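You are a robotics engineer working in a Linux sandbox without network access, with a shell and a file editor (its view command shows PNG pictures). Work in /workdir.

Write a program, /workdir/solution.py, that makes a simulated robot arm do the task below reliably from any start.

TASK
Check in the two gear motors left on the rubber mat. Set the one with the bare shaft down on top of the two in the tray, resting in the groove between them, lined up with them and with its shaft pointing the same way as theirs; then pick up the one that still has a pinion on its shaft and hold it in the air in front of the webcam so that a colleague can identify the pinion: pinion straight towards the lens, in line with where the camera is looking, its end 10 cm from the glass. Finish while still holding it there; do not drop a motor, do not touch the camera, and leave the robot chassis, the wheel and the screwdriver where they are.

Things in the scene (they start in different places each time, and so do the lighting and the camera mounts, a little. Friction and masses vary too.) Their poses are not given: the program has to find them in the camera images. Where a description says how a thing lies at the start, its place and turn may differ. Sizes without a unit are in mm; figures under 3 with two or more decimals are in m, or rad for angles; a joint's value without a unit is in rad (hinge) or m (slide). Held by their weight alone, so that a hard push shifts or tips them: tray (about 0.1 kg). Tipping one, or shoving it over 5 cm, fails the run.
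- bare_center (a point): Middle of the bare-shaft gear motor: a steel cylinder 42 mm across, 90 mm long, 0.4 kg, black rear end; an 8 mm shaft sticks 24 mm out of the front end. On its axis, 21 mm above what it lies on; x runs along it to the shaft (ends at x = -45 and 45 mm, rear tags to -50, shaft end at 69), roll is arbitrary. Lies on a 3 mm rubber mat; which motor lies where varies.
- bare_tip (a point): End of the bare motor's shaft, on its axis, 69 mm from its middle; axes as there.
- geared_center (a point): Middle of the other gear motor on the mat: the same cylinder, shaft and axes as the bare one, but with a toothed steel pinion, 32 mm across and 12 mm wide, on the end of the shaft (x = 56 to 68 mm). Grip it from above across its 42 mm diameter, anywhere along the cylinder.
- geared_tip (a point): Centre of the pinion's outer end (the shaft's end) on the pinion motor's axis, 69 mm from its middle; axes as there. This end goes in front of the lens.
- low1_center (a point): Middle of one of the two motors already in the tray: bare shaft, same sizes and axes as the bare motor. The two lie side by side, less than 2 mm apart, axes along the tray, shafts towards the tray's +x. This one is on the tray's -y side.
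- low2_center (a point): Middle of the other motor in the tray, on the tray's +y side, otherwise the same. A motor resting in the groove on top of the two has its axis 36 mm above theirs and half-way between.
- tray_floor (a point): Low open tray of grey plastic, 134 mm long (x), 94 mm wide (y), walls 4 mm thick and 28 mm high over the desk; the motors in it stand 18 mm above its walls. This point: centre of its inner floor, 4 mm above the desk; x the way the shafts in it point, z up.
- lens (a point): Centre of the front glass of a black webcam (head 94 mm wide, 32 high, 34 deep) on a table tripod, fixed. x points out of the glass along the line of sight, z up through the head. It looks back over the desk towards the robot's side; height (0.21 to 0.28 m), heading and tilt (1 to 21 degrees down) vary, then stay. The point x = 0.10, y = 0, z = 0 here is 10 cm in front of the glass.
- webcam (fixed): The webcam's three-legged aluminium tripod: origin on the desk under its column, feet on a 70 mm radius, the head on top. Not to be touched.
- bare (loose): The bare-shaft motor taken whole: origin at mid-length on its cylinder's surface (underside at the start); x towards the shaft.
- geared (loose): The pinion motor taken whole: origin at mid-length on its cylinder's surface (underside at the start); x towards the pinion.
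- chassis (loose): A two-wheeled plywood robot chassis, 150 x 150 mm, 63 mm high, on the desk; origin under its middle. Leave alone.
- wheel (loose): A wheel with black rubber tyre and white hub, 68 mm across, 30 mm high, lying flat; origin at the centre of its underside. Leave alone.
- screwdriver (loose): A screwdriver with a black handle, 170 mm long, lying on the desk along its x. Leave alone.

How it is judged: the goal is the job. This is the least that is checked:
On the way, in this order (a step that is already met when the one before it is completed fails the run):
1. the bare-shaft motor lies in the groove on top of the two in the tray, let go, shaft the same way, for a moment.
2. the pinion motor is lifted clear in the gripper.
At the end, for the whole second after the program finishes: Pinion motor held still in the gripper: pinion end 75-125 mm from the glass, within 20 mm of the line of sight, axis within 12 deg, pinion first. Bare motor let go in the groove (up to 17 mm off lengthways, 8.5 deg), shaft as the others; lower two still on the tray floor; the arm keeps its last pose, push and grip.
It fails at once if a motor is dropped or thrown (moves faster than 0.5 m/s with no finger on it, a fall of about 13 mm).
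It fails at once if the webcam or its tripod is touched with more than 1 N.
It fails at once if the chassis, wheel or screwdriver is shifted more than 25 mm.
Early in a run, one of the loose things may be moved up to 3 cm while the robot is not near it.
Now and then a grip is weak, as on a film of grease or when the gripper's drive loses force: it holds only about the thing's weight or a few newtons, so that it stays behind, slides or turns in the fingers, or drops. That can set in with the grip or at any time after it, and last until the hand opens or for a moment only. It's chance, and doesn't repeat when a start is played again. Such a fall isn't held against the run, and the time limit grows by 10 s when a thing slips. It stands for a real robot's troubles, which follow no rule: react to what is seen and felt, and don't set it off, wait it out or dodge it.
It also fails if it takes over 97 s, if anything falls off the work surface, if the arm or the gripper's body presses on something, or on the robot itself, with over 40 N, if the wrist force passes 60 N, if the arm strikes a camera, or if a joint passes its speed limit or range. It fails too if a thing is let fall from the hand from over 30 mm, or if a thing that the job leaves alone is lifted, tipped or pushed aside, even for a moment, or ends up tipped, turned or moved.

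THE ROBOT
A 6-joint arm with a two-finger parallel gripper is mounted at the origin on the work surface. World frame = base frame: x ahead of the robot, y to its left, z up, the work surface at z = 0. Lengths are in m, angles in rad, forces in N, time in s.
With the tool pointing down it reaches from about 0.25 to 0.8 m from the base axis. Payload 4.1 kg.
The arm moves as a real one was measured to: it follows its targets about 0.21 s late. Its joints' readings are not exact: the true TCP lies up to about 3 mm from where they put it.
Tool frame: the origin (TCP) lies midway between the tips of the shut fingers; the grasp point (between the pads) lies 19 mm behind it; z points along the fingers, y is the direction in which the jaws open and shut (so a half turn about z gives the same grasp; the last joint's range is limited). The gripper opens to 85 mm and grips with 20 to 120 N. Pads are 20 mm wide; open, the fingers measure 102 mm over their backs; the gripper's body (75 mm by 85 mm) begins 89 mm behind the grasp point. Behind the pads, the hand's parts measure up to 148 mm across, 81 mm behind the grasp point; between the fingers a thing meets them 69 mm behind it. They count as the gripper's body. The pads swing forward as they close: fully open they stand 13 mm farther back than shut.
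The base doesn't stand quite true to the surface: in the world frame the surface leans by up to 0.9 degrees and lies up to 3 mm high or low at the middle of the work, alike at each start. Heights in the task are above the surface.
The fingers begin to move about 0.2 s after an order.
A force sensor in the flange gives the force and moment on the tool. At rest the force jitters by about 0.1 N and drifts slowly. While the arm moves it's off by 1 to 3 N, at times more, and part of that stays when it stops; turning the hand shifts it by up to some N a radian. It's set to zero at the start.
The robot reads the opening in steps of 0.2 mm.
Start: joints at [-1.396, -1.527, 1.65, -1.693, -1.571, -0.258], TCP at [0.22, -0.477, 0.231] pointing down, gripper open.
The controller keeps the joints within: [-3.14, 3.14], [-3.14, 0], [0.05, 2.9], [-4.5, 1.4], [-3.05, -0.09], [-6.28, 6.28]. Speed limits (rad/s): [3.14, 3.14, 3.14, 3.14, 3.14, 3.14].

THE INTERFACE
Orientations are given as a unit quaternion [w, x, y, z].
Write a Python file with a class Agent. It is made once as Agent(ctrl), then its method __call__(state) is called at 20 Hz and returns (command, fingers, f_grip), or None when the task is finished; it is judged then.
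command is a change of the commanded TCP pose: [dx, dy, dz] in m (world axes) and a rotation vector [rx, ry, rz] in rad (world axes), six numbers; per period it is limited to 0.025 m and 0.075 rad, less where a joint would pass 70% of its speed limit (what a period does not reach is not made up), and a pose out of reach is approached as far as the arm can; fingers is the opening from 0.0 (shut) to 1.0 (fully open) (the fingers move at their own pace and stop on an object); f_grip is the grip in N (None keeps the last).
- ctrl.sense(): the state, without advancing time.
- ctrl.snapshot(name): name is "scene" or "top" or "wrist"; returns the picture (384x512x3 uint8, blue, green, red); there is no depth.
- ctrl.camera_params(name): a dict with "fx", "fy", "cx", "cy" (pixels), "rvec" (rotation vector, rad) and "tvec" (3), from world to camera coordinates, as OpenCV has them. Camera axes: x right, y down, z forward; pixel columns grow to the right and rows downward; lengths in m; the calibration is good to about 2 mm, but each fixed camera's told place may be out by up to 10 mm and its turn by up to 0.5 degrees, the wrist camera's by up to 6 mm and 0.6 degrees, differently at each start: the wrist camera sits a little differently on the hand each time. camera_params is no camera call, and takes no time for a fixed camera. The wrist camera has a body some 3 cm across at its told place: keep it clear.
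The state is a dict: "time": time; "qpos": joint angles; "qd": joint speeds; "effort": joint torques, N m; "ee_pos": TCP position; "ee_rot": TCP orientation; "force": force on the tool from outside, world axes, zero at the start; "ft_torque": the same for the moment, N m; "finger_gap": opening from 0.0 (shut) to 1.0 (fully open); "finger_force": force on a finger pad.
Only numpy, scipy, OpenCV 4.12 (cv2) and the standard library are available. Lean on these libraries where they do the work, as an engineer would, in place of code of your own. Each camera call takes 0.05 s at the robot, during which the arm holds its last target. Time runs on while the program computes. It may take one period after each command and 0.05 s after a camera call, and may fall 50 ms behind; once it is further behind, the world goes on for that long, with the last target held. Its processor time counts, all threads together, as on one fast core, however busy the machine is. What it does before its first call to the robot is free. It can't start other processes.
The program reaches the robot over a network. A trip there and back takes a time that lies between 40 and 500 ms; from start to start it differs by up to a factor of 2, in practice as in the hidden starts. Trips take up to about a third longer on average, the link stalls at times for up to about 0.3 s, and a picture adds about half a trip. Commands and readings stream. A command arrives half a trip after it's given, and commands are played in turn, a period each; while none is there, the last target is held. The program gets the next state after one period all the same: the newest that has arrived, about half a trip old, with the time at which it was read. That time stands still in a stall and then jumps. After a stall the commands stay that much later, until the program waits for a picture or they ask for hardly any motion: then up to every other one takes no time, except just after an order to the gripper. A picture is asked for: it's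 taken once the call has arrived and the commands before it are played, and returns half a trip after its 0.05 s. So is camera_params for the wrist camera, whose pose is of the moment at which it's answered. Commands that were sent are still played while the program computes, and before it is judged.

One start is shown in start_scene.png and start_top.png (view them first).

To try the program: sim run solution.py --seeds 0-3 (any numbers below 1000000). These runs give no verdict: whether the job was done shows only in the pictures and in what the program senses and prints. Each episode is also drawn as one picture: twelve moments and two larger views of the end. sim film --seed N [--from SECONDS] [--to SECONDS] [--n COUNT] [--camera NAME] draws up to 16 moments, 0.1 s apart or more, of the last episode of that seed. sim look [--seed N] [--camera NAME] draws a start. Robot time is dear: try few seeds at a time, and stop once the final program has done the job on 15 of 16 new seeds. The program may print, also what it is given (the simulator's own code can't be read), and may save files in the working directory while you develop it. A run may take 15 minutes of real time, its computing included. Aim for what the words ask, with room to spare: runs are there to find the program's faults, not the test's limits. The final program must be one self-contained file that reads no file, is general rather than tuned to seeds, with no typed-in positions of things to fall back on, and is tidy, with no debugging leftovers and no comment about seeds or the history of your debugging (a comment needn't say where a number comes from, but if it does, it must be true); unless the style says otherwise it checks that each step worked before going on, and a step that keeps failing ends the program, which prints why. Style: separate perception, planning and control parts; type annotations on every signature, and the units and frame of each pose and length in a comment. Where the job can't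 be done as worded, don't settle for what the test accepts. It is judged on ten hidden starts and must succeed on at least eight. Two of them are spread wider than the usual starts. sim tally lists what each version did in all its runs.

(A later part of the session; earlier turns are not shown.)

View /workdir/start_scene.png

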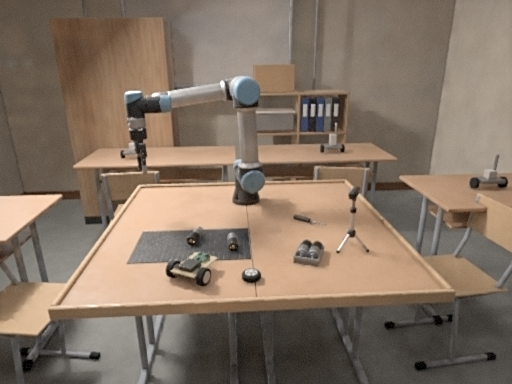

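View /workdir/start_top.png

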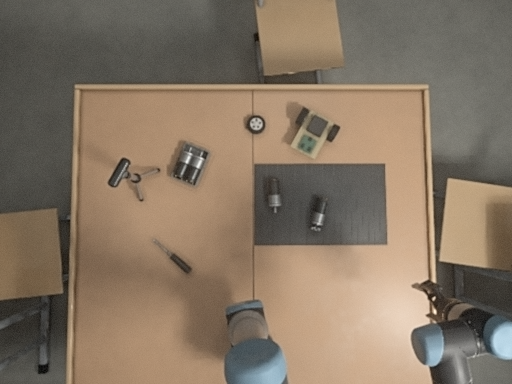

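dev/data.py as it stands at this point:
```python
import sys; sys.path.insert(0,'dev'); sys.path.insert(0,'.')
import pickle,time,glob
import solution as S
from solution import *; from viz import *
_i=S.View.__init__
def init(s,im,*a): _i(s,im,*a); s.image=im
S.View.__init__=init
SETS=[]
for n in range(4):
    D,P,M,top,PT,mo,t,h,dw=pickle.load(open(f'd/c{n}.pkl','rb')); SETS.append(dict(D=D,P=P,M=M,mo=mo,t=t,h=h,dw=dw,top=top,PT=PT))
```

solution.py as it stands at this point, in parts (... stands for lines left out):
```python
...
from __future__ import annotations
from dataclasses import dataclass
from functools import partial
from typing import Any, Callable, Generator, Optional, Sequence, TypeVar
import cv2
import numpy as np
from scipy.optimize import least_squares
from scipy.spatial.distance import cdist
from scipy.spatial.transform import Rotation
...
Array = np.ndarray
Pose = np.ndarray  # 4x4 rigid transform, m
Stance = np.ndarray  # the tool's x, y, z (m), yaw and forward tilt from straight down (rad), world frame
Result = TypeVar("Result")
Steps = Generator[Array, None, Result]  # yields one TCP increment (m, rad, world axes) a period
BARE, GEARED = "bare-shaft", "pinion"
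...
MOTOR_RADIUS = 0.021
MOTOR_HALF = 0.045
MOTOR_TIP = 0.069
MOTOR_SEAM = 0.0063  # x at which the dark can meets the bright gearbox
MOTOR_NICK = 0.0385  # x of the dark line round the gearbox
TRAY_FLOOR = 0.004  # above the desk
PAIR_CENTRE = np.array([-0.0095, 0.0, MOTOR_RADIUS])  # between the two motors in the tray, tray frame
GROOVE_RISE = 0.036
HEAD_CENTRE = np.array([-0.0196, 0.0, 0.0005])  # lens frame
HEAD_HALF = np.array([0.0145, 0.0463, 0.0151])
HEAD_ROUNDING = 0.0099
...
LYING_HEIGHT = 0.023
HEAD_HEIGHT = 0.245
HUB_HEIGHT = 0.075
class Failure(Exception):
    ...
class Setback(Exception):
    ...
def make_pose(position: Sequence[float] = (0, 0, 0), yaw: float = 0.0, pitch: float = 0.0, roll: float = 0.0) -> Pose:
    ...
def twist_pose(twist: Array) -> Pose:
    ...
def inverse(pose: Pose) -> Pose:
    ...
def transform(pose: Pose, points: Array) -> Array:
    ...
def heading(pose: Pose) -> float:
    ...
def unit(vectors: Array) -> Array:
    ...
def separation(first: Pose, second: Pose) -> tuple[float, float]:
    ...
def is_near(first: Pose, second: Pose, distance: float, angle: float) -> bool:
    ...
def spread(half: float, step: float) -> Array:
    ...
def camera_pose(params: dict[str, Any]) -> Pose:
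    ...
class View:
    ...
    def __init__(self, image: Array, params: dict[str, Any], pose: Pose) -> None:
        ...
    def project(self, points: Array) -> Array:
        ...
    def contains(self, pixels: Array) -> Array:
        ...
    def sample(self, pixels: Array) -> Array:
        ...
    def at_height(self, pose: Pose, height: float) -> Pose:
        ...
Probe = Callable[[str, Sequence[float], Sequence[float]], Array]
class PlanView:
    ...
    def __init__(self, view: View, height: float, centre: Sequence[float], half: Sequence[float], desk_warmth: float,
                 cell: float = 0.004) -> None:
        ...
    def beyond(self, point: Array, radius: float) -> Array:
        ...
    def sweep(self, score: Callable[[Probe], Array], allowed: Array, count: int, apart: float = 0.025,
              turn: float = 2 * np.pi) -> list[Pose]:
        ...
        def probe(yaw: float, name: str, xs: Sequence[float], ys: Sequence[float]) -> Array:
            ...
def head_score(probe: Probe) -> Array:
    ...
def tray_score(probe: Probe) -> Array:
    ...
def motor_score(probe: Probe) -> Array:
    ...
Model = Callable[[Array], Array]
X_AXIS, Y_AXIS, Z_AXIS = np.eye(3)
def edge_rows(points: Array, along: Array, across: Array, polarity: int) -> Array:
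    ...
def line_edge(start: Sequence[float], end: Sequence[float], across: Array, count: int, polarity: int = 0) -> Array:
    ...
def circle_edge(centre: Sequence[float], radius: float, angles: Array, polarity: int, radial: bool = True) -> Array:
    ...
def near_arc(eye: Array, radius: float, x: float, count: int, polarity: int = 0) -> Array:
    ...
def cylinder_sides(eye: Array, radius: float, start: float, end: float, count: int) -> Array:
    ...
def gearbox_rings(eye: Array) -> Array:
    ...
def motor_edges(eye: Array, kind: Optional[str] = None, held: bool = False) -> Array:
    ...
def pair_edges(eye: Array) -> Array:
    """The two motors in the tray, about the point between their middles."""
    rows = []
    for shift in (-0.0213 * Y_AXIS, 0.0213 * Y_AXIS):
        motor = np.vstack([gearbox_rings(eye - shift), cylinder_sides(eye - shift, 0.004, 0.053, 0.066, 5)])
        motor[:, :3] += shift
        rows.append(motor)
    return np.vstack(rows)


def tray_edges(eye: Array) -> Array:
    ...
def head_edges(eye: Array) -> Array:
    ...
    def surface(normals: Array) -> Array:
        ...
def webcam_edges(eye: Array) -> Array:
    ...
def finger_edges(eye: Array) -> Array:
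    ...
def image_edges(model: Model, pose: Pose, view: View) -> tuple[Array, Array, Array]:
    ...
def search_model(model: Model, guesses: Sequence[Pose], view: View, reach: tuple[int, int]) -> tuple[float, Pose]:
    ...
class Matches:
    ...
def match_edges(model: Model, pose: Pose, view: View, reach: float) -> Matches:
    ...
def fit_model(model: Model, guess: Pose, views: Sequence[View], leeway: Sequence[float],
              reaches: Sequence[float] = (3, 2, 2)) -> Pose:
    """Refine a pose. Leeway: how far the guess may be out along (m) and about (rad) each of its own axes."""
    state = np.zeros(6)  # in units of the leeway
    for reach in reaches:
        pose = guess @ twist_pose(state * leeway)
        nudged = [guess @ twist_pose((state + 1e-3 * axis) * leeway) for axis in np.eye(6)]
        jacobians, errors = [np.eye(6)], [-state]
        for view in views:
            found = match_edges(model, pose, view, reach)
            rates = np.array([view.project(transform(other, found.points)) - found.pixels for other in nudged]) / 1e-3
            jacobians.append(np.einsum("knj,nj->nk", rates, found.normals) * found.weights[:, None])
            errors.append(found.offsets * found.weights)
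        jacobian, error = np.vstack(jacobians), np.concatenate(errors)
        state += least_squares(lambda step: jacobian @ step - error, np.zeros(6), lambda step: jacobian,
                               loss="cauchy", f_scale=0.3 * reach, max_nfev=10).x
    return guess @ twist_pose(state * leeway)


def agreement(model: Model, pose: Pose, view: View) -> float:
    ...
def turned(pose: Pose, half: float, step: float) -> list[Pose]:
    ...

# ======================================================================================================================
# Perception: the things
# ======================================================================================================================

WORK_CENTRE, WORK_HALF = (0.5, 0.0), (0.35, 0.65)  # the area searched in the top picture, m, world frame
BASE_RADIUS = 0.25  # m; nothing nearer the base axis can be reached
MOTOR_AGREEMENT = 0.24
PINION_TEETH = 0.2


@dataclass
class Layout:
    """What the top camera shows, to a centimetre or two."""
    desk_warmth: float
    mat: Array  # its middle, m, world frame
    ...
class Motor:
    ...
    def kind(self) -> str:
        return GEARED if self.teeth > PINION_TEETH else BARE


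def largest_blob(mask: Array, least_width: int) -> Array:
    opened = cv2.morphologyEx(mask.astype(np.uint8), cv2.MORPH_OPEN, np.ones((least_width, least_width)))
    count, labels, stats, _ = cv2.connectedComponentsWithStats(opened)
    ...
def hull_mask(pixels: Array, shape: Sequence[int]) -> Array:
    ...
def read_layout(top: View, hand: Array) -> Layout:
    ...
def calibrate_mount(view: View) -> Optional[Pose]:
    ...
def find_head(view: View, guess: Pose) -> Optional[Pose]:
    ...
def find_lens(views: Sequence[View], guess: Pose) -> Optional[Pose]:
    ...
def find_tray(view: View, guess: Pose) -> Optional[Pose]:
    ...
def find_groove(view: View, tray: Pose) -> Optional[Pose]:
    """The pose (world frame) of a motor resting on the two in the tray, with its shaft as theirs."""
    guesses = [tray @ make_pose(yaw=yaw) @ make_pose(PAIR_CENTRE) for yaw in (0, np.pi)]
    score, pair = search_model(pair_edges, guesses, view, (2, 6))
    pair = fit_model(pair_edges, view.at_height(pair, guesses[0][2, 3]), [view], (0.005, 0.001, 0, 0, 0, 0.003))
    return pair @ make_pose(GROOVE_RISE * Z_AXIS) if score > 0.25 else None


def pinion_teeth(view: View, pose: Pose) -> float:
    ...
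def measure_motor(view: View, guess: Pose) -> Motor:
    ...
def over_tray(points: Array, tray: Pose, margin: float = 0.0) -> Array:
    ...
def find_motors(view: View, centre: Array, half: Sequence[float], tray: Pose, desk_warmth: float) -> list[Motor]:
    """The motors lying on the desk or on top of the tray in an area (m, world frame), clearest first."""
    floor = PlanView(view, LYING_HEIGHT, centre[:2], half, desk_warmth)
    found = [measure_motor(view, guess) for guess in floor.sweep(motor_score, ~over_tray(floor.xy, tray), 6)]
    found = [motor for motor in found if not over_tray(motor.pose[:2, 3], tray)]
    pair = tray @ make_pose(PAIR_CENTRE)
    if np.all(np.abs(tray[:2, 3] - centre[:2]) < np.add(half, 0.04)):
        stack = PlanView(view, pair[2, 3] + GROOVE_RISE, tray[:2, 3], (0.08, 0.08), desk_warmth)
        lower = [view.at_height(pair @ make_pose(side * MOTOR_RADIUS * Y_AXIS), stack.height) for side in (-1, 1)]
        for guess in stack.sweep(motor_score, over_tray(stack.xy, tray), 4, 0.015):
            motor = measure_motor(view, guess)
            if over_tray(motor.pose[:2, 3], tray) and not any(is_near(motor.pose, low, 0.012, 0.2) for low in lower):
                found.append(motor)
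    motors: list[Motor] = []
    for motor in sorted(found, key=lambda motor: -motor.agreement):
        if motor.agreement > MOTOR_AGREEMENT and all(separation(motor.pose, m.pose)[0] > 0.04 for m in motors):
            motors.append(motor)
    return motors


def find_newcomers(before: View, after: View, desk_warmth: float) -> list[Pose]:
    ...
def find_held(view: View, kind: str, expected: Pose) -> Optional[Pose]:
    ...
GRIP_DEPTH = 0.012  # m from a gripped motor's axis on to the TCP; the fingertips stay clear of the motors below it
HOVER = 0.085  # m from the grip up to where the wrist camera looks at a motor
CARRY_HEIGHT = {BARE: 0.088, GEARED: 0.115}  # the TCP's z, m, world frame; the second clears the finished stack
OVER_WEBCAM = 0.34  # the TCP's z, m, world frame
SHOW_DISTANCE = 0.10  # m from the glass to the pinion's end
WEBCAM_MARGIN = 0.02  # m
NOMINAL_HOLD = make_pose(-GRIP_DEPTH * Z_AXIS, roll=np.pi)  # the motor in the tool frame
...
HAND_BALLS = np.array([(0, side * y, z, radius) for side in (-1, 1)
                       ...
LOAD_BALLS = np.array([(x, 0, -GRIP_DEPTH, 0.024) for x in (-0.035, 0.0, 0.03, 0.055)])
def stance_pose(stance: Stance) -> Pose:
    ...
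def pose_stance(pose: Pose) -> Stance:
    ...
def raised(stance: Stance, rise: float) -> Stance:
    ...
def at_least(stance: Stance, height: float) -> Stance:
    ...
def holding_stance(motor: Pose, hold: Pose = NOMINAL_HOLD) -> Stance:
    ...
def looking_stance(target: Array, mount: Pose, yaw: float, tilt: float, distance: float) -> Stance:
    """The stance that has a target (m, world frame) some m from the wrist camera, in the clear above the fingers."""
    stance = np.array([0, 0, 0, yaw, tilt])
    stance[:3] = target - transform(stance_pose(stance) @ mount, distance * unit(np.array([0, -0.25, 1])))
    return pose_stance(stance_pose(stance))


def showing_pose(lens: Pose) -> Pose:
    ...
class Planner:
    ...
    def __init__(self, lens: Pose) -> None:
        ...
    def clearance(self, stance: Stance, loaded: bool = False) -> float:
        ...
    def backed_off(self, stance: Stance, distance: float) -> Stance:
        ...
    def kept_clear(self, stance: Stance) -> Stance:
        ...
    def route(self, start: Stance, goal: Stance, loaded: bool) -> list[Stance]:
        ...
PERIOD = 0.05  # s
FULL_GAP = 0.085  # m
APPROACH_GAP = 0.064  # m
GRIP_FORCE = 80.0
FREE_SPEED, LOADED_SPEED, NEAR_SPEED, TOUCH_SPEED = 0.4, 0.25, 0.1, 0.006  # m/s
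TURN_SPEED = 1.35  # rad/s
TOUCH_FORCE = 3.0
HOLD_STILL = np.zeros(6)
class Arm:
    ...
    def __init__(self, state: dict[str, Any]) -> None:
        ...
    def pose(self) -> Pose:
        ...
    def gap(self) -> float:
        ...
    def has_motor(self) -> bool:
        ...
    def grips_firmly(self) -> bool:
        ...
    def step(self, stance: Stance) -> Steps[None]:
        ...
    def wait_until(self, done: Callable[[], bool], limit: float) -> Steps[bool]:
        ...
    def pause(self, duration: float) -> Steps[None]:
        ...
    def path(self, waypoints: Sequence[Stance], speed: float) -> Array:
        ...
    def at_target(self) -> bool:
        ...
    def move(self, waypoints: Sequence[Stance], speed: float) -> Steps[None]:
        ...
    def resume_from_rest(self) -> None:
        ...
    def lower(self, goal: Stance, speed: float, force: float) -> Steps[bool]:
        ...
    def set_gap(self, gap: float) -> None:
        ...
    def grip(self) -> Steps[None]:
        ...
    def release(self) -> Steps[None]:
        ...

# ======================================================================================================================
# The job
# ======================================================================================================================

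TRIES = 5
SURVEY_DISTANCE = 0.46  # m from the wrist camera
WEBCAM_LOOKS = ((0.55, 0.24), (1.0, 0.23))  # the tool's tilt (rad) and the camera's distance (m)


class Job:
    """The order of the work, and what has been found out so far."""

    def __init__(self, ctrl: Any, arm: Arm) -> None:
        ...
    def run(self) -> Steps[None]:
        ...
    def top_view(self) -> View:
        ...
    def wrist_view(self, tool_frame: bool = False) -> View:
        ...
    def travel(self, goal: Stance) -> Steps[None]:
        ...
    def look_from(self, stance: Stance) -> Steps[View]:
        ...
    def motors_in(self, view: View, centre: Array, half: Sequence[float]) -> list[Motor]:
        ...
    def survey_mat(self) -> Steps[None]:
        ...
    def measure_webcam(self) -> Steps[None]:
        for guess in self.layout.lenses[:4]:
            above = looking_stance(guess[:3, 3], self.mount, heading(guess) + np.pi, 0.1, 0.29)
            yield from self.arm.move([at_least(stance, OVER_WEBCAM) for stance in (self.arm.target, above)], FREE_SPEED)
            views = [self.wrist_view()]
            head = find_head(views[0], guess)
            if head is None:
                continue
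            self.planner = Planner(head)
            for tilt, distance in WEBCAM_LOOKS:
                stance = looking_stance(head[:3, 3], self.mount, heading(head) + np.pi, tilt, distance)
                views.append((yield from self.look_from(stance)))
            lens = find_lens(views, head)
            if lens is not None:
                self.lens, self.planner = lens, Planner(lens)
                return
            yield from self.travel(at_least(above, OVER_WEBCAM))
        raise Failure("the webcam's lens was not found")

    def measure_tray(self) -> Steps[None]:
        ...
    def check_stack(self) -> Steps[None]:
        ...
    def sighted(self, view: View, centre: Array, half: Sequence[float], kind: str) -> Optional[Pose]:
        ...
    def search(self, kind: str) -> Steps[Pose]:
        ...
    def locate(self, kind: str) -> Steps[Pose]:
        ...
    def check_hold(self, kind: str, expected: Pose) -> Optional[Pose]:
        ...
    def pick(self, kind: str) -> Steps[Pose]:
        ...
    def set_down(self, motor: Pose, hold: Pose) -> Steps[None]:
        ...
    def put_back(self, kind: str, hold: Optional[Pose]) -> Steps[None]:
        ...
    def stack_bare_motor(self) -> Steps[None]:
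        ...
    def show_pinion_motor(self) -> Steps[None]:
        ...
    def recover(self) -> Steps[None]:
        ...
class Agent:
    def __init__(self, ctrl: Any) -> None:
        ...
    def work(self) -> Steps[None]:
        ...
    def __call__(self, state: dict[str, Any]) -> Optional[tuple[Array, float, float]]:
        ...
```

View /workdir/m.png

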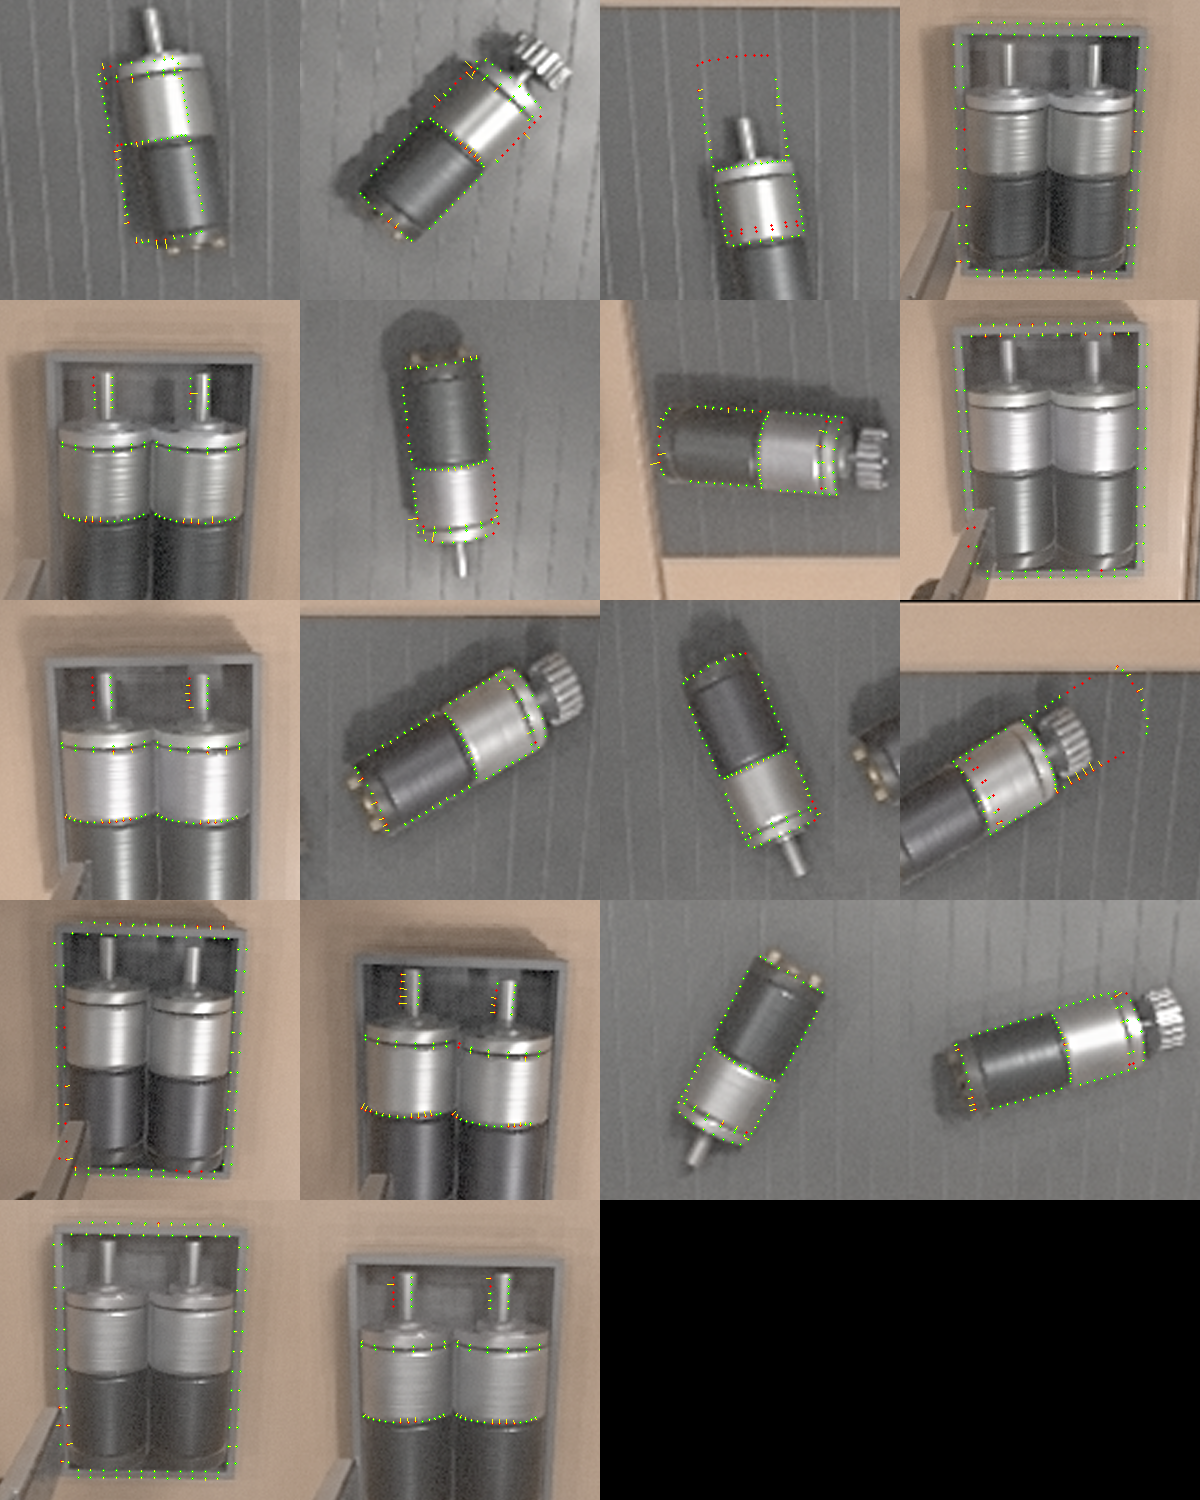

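```bash
cd /workdir; python3 - <<'E'
s=open('solution.py').read()
def R(a,b):
    global s
    assert s.count(a)==1,a
    s=s.replace(a,b)
R("        jacobians, errors = [np.eye(6)], [-state]\n","        jacobians, errors = [0.2 * np.eye(6)] * 50, [-0.2 * state] * 50  # in small parts, which the loss spares\n")
R("""        motor = np.vstack([gearbox_rings(eye - shift), cylinder_sides(eye - shift, 0.004, 0.053, 0.066, 5)])
""","""        motor = gearbox_rings(eye - shift)
""")
R("""    score, pair = search_model(pair_edges, guesses, view, (2, 6))
    pair = fit_model(pair_edges, view.at_height(pair, guesses[0][2, 3]), [view], (0.005, 0.001, 0, 0, 0, 0.003))
""","""    guesses = [pose @ make_pose(x * X_AXIS) for pose in guesses for x in spread(0.006, 0.0005)]
    score, pair = search_model(pair_edges, guesses, view, (0, 0))
""")
R("PINION_TEETH = 0.2\n","PINION_TEETH = 0.26\n")
R("""        if motor.agreement > MOTOR_AGREEMENT and all(separation(motor.pose, m.pose)[0] > 0.04 for m in motors):
""","""        if motor.agreement > MOTOR_AGREEMENT and not any(motor.overlaps(other) for other in motors):
""")
R("""        return GEARED if self.teeth > PINION_TEETH else BARE
""","""        return GEARED if self.teeth > PINION_TEETH else BARE

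    def overlaps(self, other: Motor) -> bool:
        axis = np.outer(spread(0.03, 0.01), X_AXIS)
        return cdist(transform(self.pose, axis)[:, :2], transform(other.pose, axis)[:, :2]).min() < 0.028
""")
R("""            for tilt, distance in WEBCAM_LOOKS:
                stance = looking_stance(head[:3, 3], self.mount, heading(head) + np.pi, tilt, distance)
                views.append((yield from self.look_from(stance)))
            lens = find_lens(views, head)
            if lens is not None:
                self.lens, self.planner = lens, Planner(lens)
                return
""","""            for tilt in FRONT_LOOK_TILTS:
                stance = looking_stance(head[:3, 3], self.mount, heading(head) + np.pi, tilt, 0.23)
                lens = find_lens([above_view, (yield from self.look_from(stance))], head)
                if lens is not None:
                    self.lens, self.planner = lens, Planner(lens)
                    return
""")
R("""            views = [self.wrist_view()]
            head = find_head(views[0], guess)""","""            above_view = self.wrist_view()
            head = find_head(above_view, guess)""")
R("WEBCAM_LOOKS = ((0.55, 0.24), (1.0, 0.23))  # the tool's tilt (rad) and the camera's distance (m)","FRONT_LOOK_TILTS = (1.0, 0.75)  # of the tool, rad; the second gives the webcam another background")
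open('solution.py','w').write(s)
E
cat > dev/hooks.py <<'E'


# ---- development hooks
import pickle as _pk, glob as _gl
np.set_printoptions(precision=4, suppress=True, linewidth=200)
_LOG = dict(calls=[], ticks=[]); _NOW = [0.0]
_vi = View.__init__
def _vinit(s, im, P, pose): _vi(s, im, P, pose); s.raw = (im, P)
View.__init__ = _vinit
def _ser(a):
    if isinstance(a, View): return ('view', *a.raw, a.pose)
    if isinstance(a, Motor): return ('motor', a.pose, a.agreement, a.teeth)
    if isinstance(a, Layout): return None
    if isinstance(a, (list, tuple)): return [_ser(x) for x in a]
    return a
def _f(p):
    if p is None: return 'None'
    if isinstance(p, Motor): return f'{_f(p.pose)} a={p.agreement:.2f} t={p.teeth:.2f}'
    if isinstance(p, list): return ' | '.join(map(_f, p))
    if isinstance(p, Layout): return _f(p.lenses[0])
    return f"{(p[:3,3]*1e3).round(1)}{Rotation.from_matrix(p[:3,:3]).as_euler('ZYX',degrees=True)[:2].round(1)}"
_depth = [0]
def _wrap(n):
    f = globals()[n]
    def g(*a):
        _depth[0] += 1; r = f(*a); _depth[0] -= 1
        if not _depth[0]:
            _LOG['calls'].append((n, _NOW[0], _ser(a), _ser(r))); print(f'{_NOW[0]:.1f} {n} {_f(r)}')
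        return r
    globals()[n] = g
for _n in 'read_layout calibrate_mount find_head find_lens find_tray find_groove find_motors measure_motor find_held find_newcomers'.split(): _wrap(_n)
_lo = Arm.lower
def _lower(s, goal, speed, force):
    r = yield from _lo(s, goal, speed, force); print(f'{_NOW[0]:.1f} lower goal {goal[2]*1e3:.1f} at {s.target[2]*1e3:.1f} touched {r}'); return r
Arm.lower = _lower
_ac = Agent.__call__
def _call(s, st):
    _NOW[0] = st['time']
    try: r = _ac(s, st)
    except Exception:
        import traceback; print(traceback.format_exc()); r = None
    _LOG['ticks'].append((st, s.arm.target.copy(), s.arm.opening, s.arm.loaded))
    if r is None:
        n = len(_gl.glob('/workdir/d/r*.pkl')); _pk.dump(_LOG, open(f'/workdir/d/r{n}.pkl', 'wb')); print('log', n)
    return r
Agent.__call__ = _call
E
cat > dev/go.sh <<'E'
cd /workdir; cat solution.py dev/hooks.py > dev/run.py; sim run dev/run.py --seeds $1
E
python3 dev/t8.py | grep -v '^ ' | head -40; bash dev/go.sh 1
```

```text
[array([0.6101, 0.3913]), array([0.4276, 0.5305]), array([0.3732, 0.2181])]
[ 0.5263 -0.1477  0.0206] 0.168 0.46 0.13
[ 0.4607 -0.3475  0.0224] -0.707 0.35 0.45
[ 0.4593 -0.3471  0.0218] -0.722 0.56 0.42
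[ 0.5251 -0.1473  0.0213] 0.16 0.54 0.12
[0.5842 0.2567 0.002 ] 0.5480073518459297 [-0.01  -0.     0.057] 0.655767040560022
[0.6113 0.3844 0.24  ] 0.8077051301952451
(5, 7) [0.6106 0.3846 0.24  ] [-112.2378    8.8242   -0.4634] [0.8061 0.7154]
(5, 8) [0.6103 0.3845 0.2406] [-112.1182    8.0367   -0.4328] [0.8108 0.7144]
(5, 6, 7) [0.6106 0.3843 0.2402] [-112.1488    8.4089   -0.457 ] [0.8026 0.6571 0.7097]
(5, 6, 8) [0.6104 0.3841 0.2407] [-112.1163    7.8987   -0.4338] [0.7979 0.6654 0.7049]
(5, 6, 7, 9, 10, 8) [0.6101 0.3837 0.241 ] [-112.3144    7.9039   -0.47  ] [0.8044 0.6537 0.7024 0.713  0.7037 0.7125]
[array([0.5216, 0.4836]), array([0.3511, 0.5225]), array([0.3698, 0.2044])]
[ 0.4689 -0.3283  0.0224] -2.985 0.38 0.13
[ 0.4257 -0.0758  0.0219] -1.66 0.37 0.36
[ 0.4289 -0.0761  0.0215] -1.655 0.55 0.39
[ 0.4515 -0.3378  0.0216] -2.992 0.57 0.06
[0.4791 0.0768 0.0024] 0.5406857766696097 [-0.008  0.     0.057] 0.54152328427881
[array([0.6312, 0.3084]), array([0.3396, 0.2312]), array([0.3994, 0.5265])]
[ 0.5785 -0.3126  0.0218] -1.045 0.53 0.34
[ 0.5644 -0.2075  0.0218] -2.731 0.4 0.14
[ 0.5781 -0.3109  0.0202] -1.047 0.59 0.44
[ 0.6252 -0.3691  0.0256] -1.565 0.26 0.09
[ 0.5645 -0.2046  0.0214] -2.732 0.49 0.12
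seed 1: ran (2.47 s, 0.15 s of it while the program computed)
  peaks (forces smoothed over 0.04 s; joint_speed as a share of its limit): {'wrist_N': 0.02, 'joint_speed': 0.0}
  printed:
    0.0 read_layout [646.3 339.1 240.8][-110.   11.]
    0.0 calibrate_mount [  83.8  -11.6 -189. ][90.1  0. ]
    Stopped: there is no way past the webcam.
    log 0
1 run
Traceback (most recent call last):
  File "/workdir/dev/t8.py", line 11, in <module>
    t=T(find_tray,V[4],l.tray); g=find_groove(V[4],t); pr=g@make_pose((0,0,-.036)); print(t[:3,3],agreement(tray_edges,t,V[4]),(inverse(t)@g)[:3,3],agreement(pair_edges,pr,V[4]))
                                                          ~^~~~~~~~~~~~~~~~~~~~~~~
ValueError: matmul: Input operand 0 does not have enough dimensions (has 0, gufunc core with signature (n?,k),(k,m?)->(n?,m?) requires 1)
```

```bash
cd /workdir; sed -i 's/stance = np.array(\[0, 0, 0, yaw, tilt\])/stance = np.array([0.0, 0.0, 0.0, yaw, tilt])/; s/^MOTOR_AGREEMENT = 0.24/MOTOR_AGREEMENT = 0.3/' solution.py
cat > dev/t9.py <<'E'
from data import *
I=[]
for s in SETS:
    D,P=s['D'],s['P']; top=View(s['top'],s['PT'],camera_pose(s['PT'])); l=read_layout(top,np.array([.22,-.477]))
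    M=calibrate_mount(View(D[0][1],P,s['M'])); v=View(D[4][1],P,D[4][2]@M)
    sc,t=search_model(tray_edges, turned(l.tray, 0.4, 0.04), v, (30, 30)); print(sc,t[:3,3],l.tray[:3,3],heading(t))
    I.append(draw(S,tray_edges,t,v,480))
    t=fit_model(tray_edges, t, [v], (0.01, 0.01, 0.005, 0, 0, 0.1)); print(t[:3,3],agreement(tray_edges,t,v))
    I.append(draw(S,tray_edges,t,v,480))
grid(I,4)
E
python3 dev/t9.py
```

View /workdir/m.png

```text
0.5369626458232233 [0.5842 0.2558 0.0032] [0.5845 0.2648 0.004 ] -0.34906585039886656
[0.5842 0.2567 0.002 ] 0.5480073518459297
0.5096435699694363 [0.4799 0.0769 0.004 ] [0.4799 0.0722 0.004 ] 0.0
[0.4791 0.0768 0.0024] 0.5406857766696097
0.37343203773586237 [0.4055 0.2081 0.0017] [0.3954 0.2046 0.004 ] -0.34906585039886656
[0.4055 0.2086 0.0024] 0.4781065292772837
0.5067608444890842 [0.5795 0.2266 0.003 ] [0.5764 0.2287 0.004 ] -0.34906585039886656
[0.5797 0.2273 0.0021] 0.579268954655466
```

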